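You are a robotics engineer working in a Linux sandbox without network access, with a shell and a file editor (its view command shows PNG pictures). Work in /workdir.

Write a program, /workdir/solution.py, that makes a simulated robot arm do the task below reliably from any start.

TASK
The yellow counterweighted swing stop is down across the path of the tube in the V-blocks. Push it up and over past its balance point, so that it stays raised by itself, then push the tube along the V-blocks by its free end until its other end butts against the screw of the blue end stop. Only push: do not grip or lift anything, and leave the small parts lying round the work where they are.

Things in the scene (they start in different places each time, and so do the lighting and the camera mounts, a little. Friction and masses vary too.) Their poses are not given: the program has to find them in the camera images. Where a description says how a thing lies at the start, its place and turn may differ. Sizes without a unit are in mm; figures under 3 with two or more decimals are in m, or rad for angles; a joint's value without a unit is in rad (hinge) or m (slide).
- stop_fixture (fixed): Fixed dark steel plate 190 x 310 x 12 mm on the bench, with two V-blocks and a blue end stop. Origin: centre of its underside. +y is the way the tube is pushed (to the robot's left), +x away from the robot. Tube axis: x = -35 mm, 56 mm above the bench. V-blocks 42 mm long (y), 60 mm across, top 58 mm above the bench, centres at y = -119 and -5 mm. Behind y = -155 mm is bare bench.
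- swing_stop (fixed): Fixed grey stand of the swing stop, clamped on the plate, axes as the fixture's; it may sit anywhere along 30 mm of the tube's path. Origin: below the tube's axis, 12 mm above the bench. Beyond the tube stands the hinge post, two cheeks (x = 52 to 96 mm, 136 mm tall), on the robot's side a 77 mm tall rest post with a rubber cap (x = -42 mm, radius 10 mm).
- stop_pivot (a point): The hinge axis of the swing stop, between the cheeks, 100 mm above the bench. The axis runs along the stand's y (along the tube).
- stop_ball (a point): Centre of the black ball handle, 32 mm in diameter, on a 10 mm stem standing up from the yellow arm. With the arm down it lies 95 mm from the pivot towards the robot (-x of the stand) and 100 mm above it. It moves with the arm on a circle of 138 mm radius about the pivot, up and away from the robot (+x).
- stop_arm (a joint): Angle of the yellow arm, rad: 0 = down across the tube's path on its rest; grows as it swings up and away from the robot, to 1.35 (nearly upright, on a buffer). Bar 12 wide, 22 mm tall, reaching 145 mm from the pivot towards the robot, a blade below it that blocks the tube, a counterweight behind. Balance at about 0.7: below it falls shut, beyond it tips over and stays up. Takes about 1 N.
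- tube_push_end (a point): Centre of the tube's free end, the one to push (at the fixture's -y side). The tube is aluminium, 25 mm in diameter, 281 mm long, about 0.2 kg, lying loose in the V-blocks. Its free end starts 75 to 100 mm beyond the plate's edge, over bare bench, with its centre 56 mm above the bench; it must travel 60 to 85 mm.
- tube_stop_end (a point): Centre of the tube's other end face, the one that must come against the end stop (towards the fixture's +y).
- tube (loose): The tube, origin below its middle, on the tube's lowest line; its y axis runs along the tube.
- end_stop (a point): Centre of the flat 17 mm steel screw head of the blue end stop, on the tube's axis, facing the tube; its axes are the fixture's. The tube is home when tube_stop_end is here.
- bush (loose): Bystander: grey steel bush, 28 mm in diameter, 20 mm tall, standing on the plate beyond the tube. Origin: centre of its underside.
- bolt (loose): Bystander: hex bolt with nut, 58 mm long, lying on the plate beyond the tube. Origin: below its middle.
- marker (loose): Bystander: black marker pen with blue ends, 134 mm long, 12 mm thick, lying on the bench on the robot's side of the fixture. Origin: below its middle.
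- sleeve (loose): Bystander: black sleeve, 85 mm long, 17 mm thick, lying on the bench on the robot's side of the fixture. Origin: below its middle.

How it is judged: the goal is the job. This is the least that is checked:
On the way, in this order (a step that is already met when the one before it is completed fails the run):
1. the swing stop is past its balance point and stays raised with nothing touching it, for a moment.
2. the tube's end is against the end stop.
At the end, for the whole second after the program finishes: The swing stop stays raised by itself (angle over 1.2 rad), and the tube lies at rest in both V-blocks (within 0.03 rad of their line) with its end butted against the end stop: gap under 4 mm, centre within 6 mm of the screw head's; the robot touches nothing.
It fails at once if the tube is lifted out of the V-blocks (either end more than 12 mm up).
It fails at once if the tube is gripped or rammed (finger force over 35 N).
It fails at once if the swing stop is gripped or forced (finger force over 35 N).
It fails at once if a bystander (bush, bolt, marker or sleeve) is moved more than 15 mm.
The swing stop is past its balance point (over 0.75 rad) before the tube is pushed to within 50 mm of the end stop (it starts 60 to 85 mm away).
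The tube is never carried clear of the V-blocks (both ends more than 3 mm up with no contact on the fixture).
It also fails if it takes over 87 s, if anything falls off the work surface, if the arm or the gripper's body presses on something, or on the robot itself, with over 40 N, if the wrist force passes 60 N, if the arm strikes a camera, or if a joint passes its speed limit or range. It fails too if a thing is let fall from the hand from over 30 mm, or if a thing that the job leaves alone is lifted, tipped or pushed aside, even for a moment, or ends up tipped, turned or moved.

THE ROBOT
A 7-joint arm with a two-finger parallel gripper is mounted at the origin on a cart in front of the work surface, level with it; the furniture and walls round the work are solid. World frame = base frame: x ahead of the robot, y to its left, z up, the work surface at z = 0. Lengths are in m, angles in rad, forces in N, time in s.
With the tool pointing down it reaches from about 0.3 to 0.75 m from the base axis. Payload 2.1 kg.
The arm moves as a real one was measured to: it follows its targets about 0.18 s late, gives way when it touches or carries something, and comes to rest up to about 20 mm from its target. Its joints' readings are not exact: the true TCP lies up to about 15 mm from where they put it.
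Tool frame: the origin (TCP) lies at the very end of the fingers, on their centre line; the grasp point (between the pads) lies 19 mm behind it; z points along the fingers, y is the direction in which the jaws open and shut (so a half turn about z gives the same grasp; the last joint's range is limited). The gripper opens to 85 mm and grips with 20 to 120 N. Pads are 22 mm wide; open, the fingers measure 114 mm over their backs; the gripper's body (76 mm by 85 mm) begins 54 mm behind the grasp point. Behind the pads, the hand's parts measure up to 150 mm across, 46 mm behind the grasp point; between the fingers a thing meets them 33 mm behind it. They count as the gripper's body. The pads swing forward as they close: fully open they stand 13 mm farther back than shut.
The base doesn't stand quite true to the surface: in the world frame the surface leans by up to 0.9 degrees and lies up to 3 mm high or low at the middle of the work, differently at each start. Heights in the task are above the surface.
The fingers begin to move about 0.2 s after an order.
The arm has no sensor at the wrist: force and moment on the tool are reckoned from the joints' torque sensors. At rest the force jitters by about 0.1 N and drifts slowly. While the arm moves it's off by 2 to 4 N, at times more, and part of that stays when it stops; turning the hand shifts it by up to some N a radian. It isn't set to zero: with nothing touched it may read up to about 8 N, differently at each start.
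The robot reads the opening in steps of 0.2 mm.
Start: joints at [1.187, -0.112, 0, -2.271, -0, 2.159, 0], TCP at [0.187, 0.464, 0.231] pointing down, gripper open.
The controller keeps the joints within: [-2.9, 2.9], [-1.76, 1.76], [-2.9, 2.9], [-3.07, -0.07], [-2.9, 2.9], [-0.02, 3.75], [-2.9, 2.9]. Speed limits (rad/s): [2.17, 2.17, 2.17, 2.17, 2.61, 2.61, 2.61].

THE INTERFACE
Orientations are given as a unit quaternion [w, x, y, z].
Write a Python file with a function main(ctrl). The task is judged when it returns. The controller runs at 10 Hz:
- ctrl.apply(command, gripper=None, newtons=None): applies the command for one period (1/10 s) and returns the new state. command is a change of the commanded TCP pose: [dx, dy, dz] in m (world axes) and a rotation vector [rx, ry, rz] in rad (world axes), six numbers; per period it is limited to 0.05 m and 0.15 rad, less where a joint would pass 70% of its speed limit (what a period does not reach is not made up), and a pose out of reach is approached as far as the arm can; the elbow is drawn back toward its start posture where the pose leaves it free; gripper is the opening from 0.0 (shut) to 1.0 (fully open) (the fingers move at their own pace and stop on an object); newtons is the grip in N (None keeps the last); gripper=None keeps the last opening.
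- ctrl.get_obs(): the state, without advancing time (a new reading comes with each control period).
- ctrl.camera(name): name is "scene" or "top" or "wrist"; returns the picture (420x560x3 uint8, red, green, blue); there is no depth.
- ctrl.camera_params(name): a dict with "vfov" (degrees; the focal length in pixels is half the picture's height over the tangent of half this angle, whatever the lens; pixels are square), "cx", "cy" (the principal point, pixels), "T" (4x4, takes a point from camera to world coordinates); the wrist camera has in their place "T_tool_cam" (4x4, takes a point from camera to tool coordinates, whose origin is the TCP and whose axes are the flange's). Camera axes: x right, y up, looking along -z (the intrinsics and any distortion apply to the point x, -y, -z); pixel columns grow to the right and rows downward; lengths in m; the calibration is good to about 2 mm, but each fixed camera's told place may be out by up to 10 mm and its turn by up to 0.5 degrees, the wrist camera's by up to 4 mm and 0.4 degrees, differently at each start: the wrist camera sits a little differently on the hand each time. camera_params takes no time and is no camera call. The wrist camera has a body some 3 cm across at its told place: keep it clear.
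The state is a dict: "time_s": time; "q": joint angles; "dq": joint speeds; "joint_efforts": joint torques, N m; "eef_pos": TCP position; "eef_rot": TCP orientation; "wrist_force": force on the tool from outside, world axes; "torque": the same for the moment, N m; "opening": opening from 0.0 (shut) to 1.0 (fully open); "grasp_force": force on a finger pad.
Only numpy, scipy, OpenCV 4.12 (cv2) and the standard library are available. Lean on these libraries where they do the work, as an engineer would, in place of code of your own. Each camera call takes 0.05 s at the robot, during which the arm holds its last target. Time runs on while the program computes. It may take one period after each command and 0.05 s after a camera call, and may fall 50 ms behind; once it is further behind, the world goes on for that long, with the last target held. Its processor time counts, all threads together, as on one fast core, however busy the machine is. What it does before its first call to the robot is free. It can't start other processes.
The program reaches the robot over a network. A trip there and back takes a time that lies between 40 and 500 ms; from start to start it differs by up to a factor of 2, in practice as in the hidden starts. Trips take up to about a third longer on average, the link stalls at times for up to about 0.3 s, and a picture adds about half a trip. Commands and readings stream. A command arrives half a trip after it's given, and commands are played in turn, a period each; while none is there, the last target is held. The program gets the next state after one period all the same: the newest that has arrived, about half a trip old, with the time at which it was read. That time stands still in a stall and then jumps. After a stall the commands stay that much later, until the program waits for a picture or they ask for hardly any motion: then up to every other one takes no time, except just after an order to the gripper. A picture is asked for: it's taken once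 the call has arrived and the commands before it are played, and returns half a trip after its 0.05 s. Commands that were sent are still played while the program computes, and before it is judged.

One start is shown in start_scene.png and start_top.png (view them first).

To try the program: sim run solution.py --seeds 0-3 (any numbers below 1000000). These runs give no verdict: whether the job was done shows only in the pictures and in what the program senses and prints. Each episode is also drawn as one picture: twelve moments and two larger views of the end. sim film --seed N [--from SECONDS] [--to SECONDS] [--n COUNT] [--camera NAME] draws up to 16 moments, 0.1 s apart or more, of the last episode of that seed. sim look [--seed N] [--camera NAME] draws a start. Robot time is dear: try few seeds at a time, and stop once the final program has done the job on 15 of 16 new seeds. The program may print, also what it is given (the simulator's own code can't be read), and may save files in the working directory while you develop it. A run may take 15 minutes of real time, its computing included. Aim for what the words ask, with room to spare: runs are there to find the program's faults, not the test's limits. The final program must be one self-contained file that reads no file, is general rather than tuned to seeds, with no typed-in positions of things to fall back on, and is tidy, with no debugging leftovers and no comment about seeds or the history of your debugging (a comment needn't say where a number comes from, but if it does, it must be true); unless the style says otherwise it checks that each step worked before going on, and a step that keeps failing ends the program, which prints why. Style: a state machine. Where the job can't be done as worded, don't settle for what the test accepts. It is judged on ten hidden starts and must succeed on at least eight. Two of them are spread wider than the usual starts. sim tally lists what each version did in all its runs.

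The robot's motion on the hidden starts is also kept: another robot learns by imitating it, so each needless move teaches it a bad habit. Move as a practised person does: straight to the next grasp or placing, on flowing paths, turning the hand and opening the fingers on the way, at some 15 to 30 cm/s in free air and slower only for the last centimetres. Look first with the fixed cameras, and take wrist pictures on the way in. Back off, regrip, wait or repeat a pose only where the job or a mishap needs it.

View /workdir/start_scene.png

View /workdir/start_top.png

```bash
cd /workdir; ls -la; sim --help; sim run --help; sim look --help; sim film --help; python3 -c "import numpy, scipy, cv2, sys; print(sys.version, numpy.__version__, scipy.__version__, cv2.__version__)"; nproc
```

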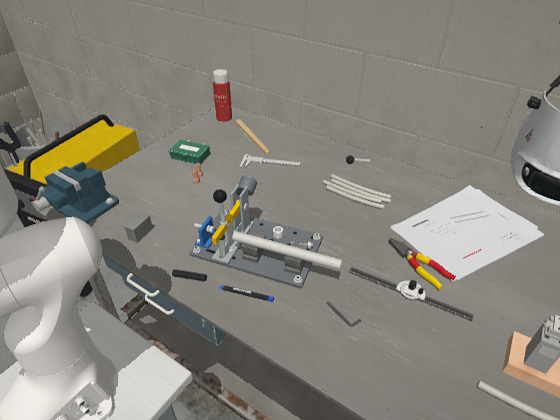

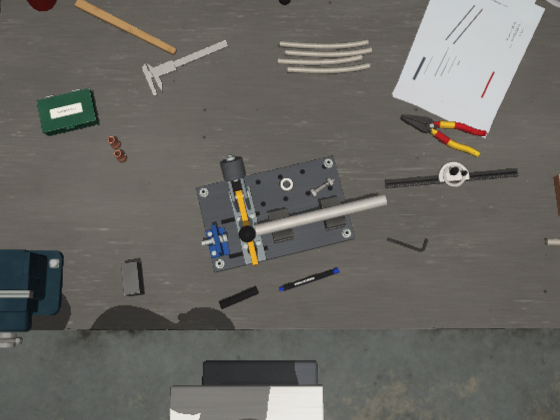

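```text
total 620
drwxr-xr-x  3 agent agent   4096 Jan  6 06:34 .
drwxr-xr-x 23 root  root    4096 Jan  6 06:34 ..
drwxr-xr-x  2 agent agent   4096 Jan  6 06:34 pics
-rw-r--r--  1 agent agent 316408 Jan  1  1970 start_scene.png
-rw-r--r--  1 agent agent 301889 Jan  1  1970 start_top.png
usage: sim [-h] {run,look,film,tally} ...

positional arguments:
  {run,look,film,tally}

options:
  -h, --help            show this help message and exit
usage: sim run [-h] [--seeds SEEDS] [--film] program

positional arguments:
  program

options:
  -h, --help     show this help message and exit
  --seeds SEEDS
  --film
usage: sim look [-h] [--seed SEED] [--camera CAMERA]

options:
  -h, --help       show this help message and exit
  --seed SEED
  --camera CAMERA
usage: sim film [-h] [--seed SEED] [--from START] [--to STOP] [--n N]
                [--camera CAMERA]

options:
  -h, --help       show this help message and exit
  --seed SEED
  --from START
  --to STOP
  --n N
  --camera CAMERA
3.13.15 (main, Aug  5 2026, 12:25:43) [GCC 15.3.0] 2.3.5 1.16.1 4.12.0
4
```

```bash
cd /workdir; for s in 0 1 2; do sim look --seed $s --camera top; sim look --seed $s --camera scene; done; sim look --seed 0 --camera wrist; sim look --seed 0; ls -la pics; sim tally
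```

```text
picture: /workdir/pics/look_1.png
picture: /workdir/pics/look_2.png
picture: /workdir/pics/look_3.png
picture: /workdir/pics/look_4.png
picture: /workdir/pics/look_5.png
picture: /workdir/pics/look_6.png
picture: /workdir/pics/look_7.png
picture: /workdir/pics/look_8.png
total 2452
drwxr-xr-x 2 agent agent   4096 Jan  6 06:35 .
drwxr-xr-x 3 agent agent   4096 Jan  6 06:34 ..
-rw-r--r-- 1 agent agent 307155 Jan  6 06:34 look_1.png
-rw-r--r-- 1 agent agent 306357 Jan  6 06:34 look_2.png
-rw-r--r-- 1 agent agent 305667 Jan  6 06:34 look_3.png
-rw-r--r-- 1 agent agent 313408 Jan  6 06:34 look_4.png
-rw-r--r-- 1 agent agent 307022 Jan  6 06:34 look_5.png
-rw-r--r-- 1 agent agent 317373 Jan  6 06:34 look_6.png
-rw-r--r-- 1 agent agent 331251 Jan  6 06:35 look_7.png
-rw-r--r-- 1 agent agent 306357 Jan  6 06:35 look_8.png
no runs yet
```

```bash
cd /workdir; python3 -c "
import cv2,numpy as np
im=[cv2.imread(f'pics/look_{i}.png') for i in range(1,9)]
print([i.shape for i in im])
cv2.imwrite('m.png',np.vstack([np.hstack([im[0],im[2],im[4]]),np.hstack([im[1],im[3],im[5]]),np.hstack([im[6],im[7],im[7]*0])]))
"
```

View /workdir/m.png

```text
[(420, 560, 3), (420, 560, 3), (420, 560, 3), (420, 560, 3), (420, 560, 3), (420, 560, 3), (420, 560, 3), (420, 560, 3)]
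```

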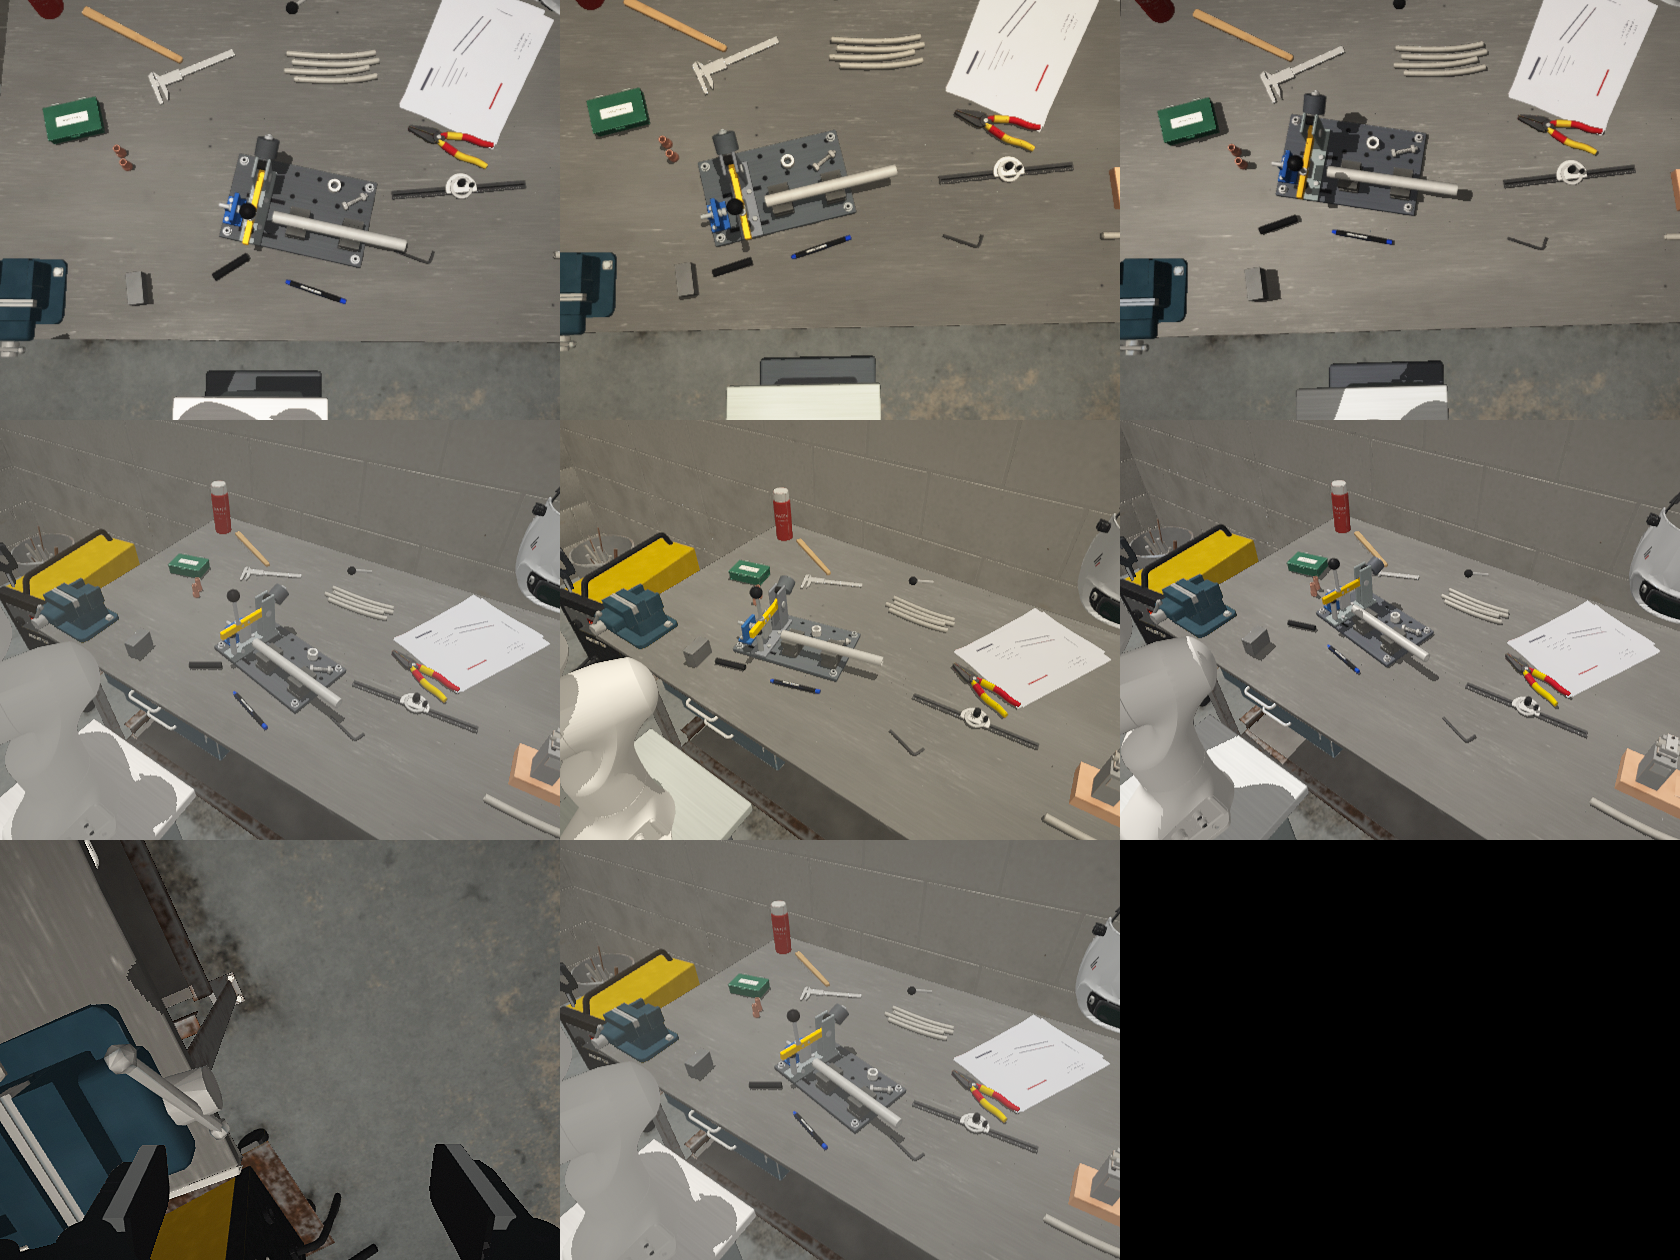

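```bash
cd /workdir; mkdir -p d; cat > probe0.py <<'E'
import numpy as np, cv2, pickle, time
def main(ctrl):
    o=ctrl.get_obs(); print(o)
    D={'obs':o}
    for n in ('top','scene','wrist'):
        D[n]=ctrl.camera(n); D[n+'_p']=ctrl.camera_params(n); print(n,D[n+'_p'],ctrl.get_obs()['time_s'])
    pickle.dump(D,open('d/p0_%d.pkl'%int(time.time()*1000),'wb'))
E
sim run probe0.py --seeds 0-1; ls d
python3 -c "
import cv2,numpy as np
a=cv2.imread('pics/look_1.png')[110:290,190:430];b=cv2.imread('pics/look_2.png')[140:320,170:410]
c=cv2.imread('pics/look_3.png')[100:280,120:360];d=cv2.imread('pics/look_4.png')[130:310,130:370]
f=lambda x:cv2.resize(x,None,fx=4,fy=4,interpolation=cv2.INTER_CUBIC)
cv2.imwrite('m.png',np.vstack([np.hstack([f(a),f(b)]),np.hstack([f(c),f(d)])]))
"
```

View /workdir/m.png

```text
seed 0: ran (2.44 s)
  peaks (forces smoothed over 0.04 s; joint_speed as a share of its limit): {'wrist_N': 0.04, 'joint_speed': 0.0}
  printed:
    {'time_s': 0.0, 'q': array([ 1.18698509e+00, -1.07175811e-01,  2.88810482e-05, -2.27089700e+00,
           -3.67620105e-07,  2.15917268e+00,  2.84781502e-05]), 'dq': array([-8.90963332e-04,  2.16171667e-04, -7.88180701e-04,  3.73749486e-05,
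            4.19717916e-04,  1.57886913e-03,  1.08497585e-04]), 'joint_efforts': array([  0.52446577, -28.48401295,   0.40238896,  23.02698287,
             0.80033411,   2.1749781 ,  -0.14870058]), 'eef_pos': array([0.18702939, 0.46316616, 0.22905764]), 'eef_rot': array([ 0.00127336,  0.82899024,  0.55925845, -0.00188435]), 'wrist_force': array([ 1.81120874,  1.77928033, -2.87173131]), 'torque': array([ 0.22050931, -0.43034995, -0.12933172]), 'grasp_force': 0.0, 'opening': 0.9988992974238876}
    top {'vfov': 35.08428463642708, 'cx': 291.29037310092224, 'cy': 202.7914308684171, 'T': array([[-2.73991697e-04,  9.80741518e-01, -1.95310009e-01,
             2.81617446e-01],
           [-9.99980775e-01, -1.47861567e-03, -6.02198192e-03,
            -9.17421218e-02],
           [-6.19479613e-03,  1.95304604e-01,  9.80723068e-01,
             1.42973797e+00],
           [ 0.00000000e+00,  0.00000000e+00,  0.00000000e+00,
             1.00000000e+00]])} 0.25
    scene {'vfov': 53.65892574203337, 'cx': 273.57683248246536, 'cy': 211.86902529212853, 'T': array([[ 0.55821093,  0.56605536, -0.60661511, -0.09478007],
           [-0.82892708,  0.34894822, -0.43716705, -0.55033279],
           [-0.03578349,  0.74687112,  0.66400533,  0.79957654],
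           [ 0.        ,  0.        ,  0.        ,  1.        ]])} 0.625
    wrist {'vfov': 49.44190778200792, 'cx': 274.55625179011963, 'cy': 209.46249442970634, 'T_tool_cam': array([[-7.21916111e-04, -9.48827088e-01, -3.15795243e-01,
            -8.14540575e-02],
           [-9.99999473e-01,  4.54383527e-04,  9.20800224e-04,
             7.85893794e-03],
           [-7.30188039e-04,  3.15795742e-01, -9.48826916e-01,
            -1.42443535e-01],
           [ 0.00000000e+00,  0.00000000e+00,  0.00000000e+00,
             1.00000000e+00]])} 1.0167
seed 1: ran (2.74 s)
  peaks (forces smoothed over 0.04 s; joint_speed as a share of its limit): {'wrist_N': 0.06, 'joint_speed': 0.0}
  printed:
    {'time_s': 0.0, 'q': array([ 1.18700353e+00, -1.07159930e-01,  3.28870789e-06, -2.27091364e+00,
            4.98619764e-06,  2.15922941e+00, -7.60124969e-06]), 'dq': array([-0.0006355 , -0.00014472,  0.00109955,  0.00082424,  0.00056028,
            0.00087063,  0.00032276]), 'joint_efforts': array([  0.25947554, -27.24083523,   0.16130078,  24.01861244,
             0.55488615,   3.08119819,  -0.16079761]), 'eef_pos': array([0.18703414, 0.46317199, 0.22904712]), 'eef_rot': array([ 0.00126357,  0.82898296,  0.55926929, -0.00187635]), 'wrist_force': array([-0.20521782, -2.90964482, -0.77325363]), 'torque': array([-0.12500828,  0.03313874, -0.13411823]), 'grasp_force': 0.0, 'opening': 0.9988992974238876}
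    top {'vfov': 35.08428463642708, 'cx': 291.29037310092224, 'cy': 202.7914308684171, 'T': array([[-0.01887375,  0.98700447, -0.15958055,  0.29371933],
           [-0.99982006, -0.01832738,  0.00489506, -0.08781984],
           [ 0.00190675,  0.15964423,  0.98717277,  1.42209699],
           [ 0.        ,  0.        ,  0.        ,  1.        ]])} 0.3167
    scene {'vfov': 53.65892574203337, 'cx': 273.57683248246536, 'cy': 211.86902529212853, 'T': array([[ 0.57081646,  0.55232758, -0.60753833, -0.06711116],
           [-0.82100148,  0.37386327, -0.43148909, -0.52342983],
           [-0.01118706,  0.74509094,  0.66686906,  0.8069706 ],
           [ 0.        ,  0.        ,  0.        ,  1.        ]])} 0.8
    wrist {'vfov': 49.44190778200792, 'cx': 274.55625179011963, 'cy': 209.46249442970634, 'T_tool_cam': array([[-7.21916111e-04, -9.48827088e-01, -3.15795243e-01,
            -8.14544548e-02],
           [-9.99999473e-01,  4.54383527e-04,  9.20800224e-04,
             7.85939205e-03],
           [-7.30188039e-04,  3.15795742e-01, -9.48826916e-01,
            -1.42448564e-01],
           [ 0.00000000e+00,  0.00000000e+00,  0.00000000e+00,
             1.00000000e+00]])} 1.3083
2 run
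p0_1799217319916.pkl
p0_1799217320336.pkl
```

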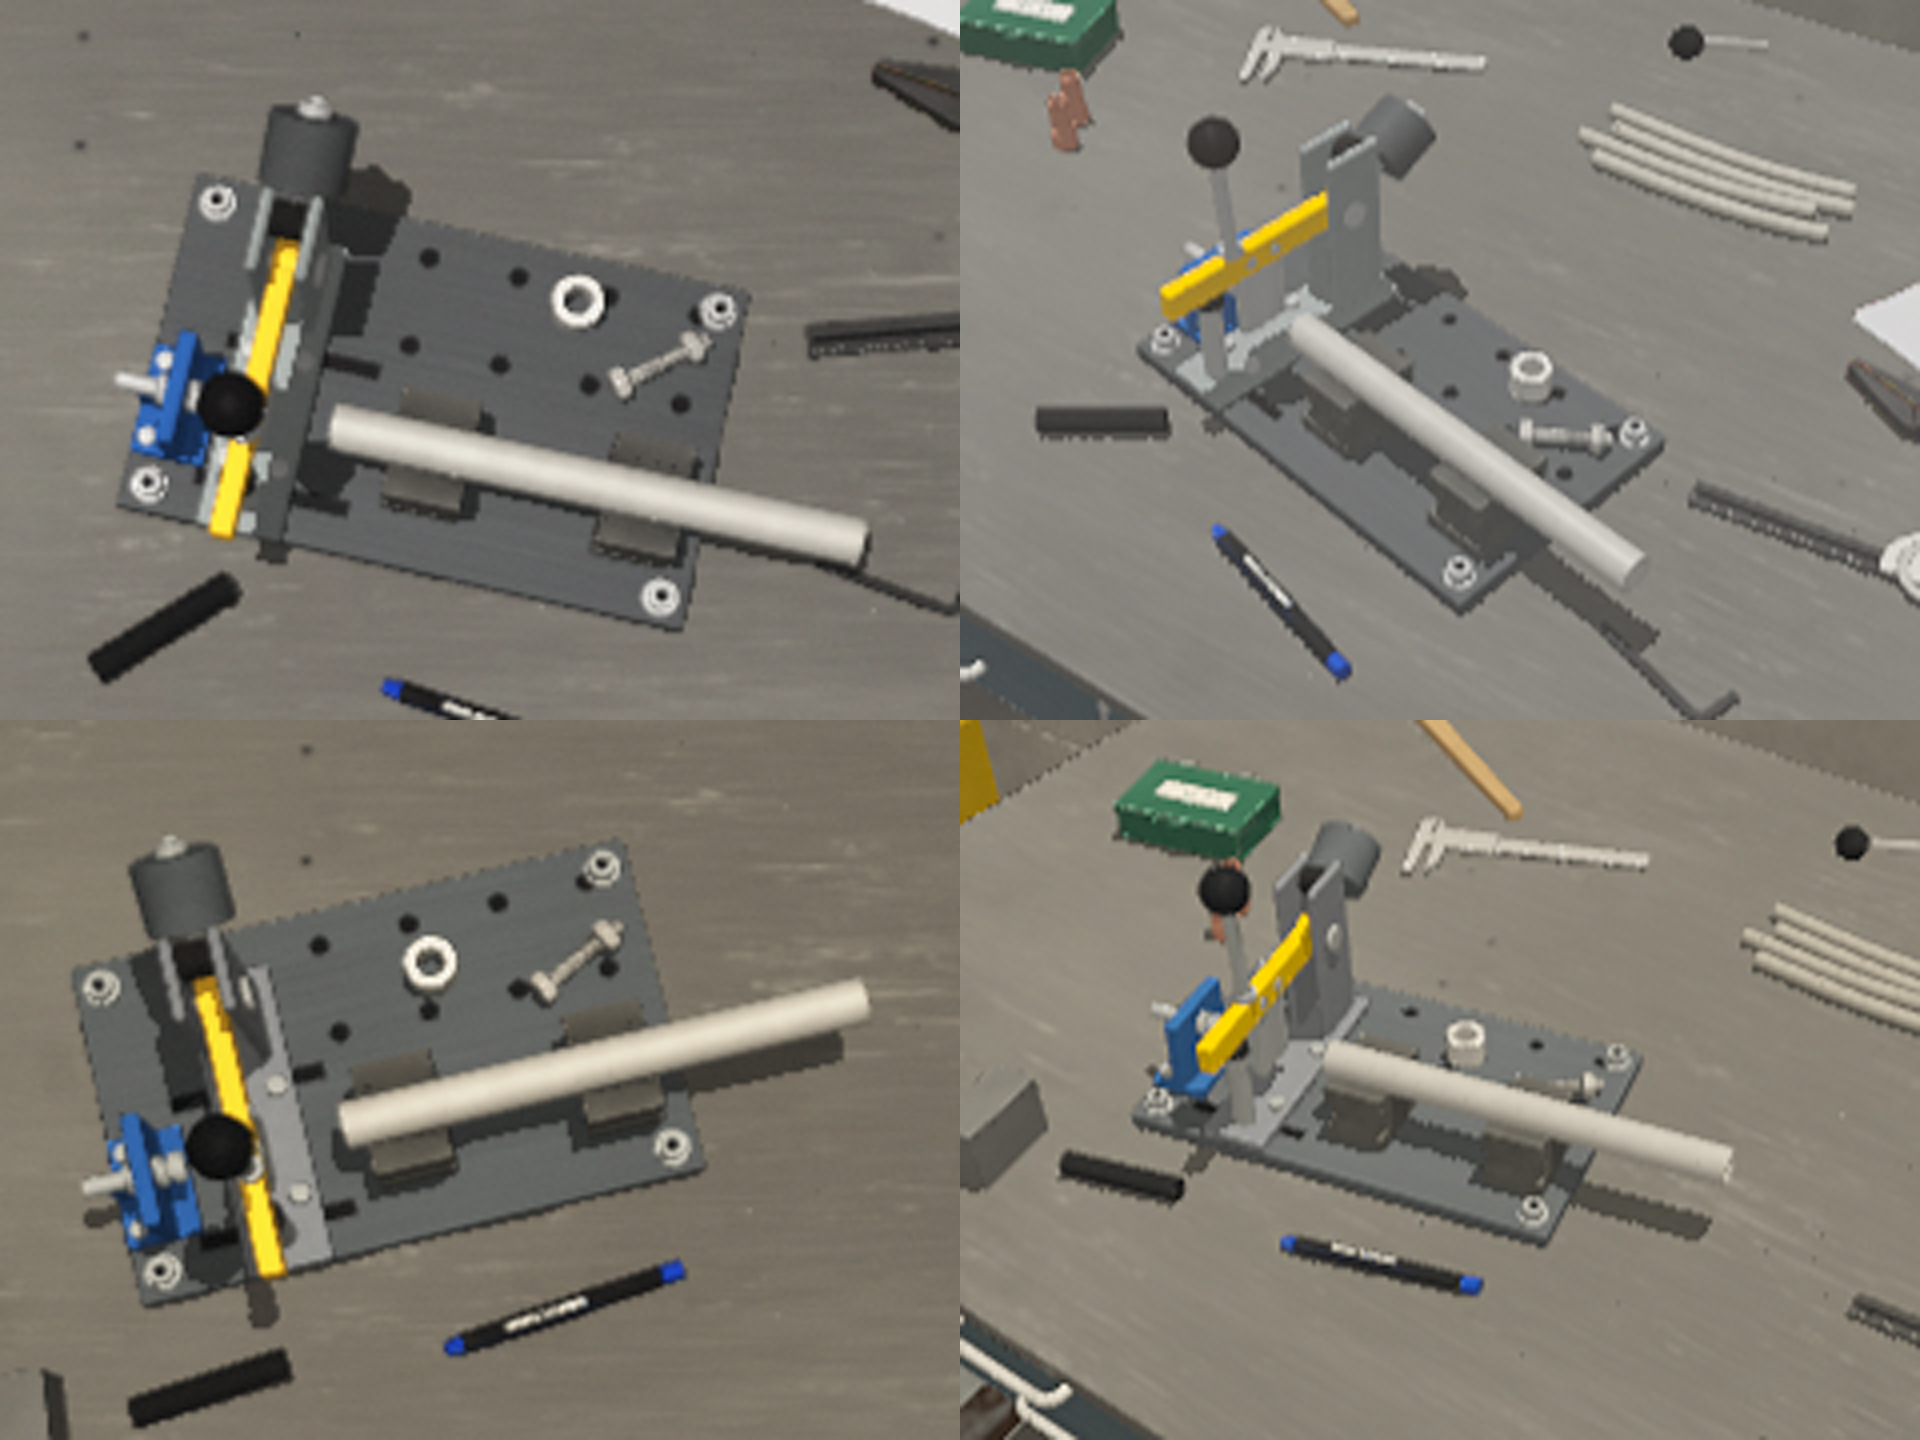

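```bash
cd /workdir; mkdir -p looks; for s in $(seq 0 39); do p=$(sim look --seed $s --camera top | awk '{print $2}'); cp $p looks/top_$s.png; done
python3 -c "
import cv2,numpy as np
im=[cv2.imread(f'looks/top_{i}.png')[60:340,100:500] for i in range(3,28)]
cv2.imwrite('m.png',np.vstack([np.hstack(im[i*5:i*5+5]) for i in range(5)]))
"
cat > g.py <<'E'
import pickle,glob,numpy as np,cv2
def ray(p,uv,T=None):
    T=p['T'] if T is None else T
    f=210/np.tan(np.radians(p['vfov'])/2)
    d=np.array([(uv[0]-p['cx'])/f,-(uv[1]-p['cy'])/f,-1]); return T[:3,3],T[:3,:3]@d
def hit(p,uv,z):
    o,d=ray(p,uv); return o+d*(z-o[2])/d[2]
D=pickle.load(open(sorted(glob.glob('d/p0*'))[0],'rb'))
px=lambda x,y:(190+(x+.5)/4-.5,110+(y+.5)/4-.5)
P=lambda x,y,z:hit(D['top_p'],px(x,y),z)
a=P(332,425,.056);b=P(866,542,.056);print(a,b,np.linalg.norm(a-b))
ey=(a-b)/np.linalg.norm(a-b);ex=np.cross(ey,[0,0,1])
c=[P(*q,.012) for q in[(198,174),(751,295),(683,629),(118,505)]];o=np.mean(c,0);o[2]=0;print(o)
L=lambda p:np.round(1000*np.array([(p-o)@ex,(p-o)@ey,p[2]]),1)
for p in c+[a,b,P(230,404,.2),P(221,533,.111),P(287,242,.111)]+[P(*q,.02) for q in[(217,201),(718,310),(660,596),(148,484)]]:print(L(p))
print(np.abs(D['top'][:,:,::-1].astype(int)-cv2.imread('pics/look_1.png')).mean())
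E
python3 g.py
```

View /workdir/m.png

```text
[ 0.52723165 -0.04408939  0.056     ] [ 0.4650602  -0.32212371  0.056     ] 0.2849006287216183
[ 0.54970093 -0.09922851  0.        ]
[ 94.6 155.9  12. ]
[  93.4 -155.4   12. ]
[ -93.7 -155.4   12. ]
[-94.3 155.   12. ]
[-34.   48.9  56. ]
[ -34. -236.   56.]
[-58.6  87.6 200. ]
[-108.7   86.9  111. ]
[ 44.5  88.6 111. ]
[ 80.  140.9  20. ]
[  79.4 -139.    20. ]
[ -80.1 -139.4   20. ]
[-80.7 140.8  20. ]
1.0278954081632654
```

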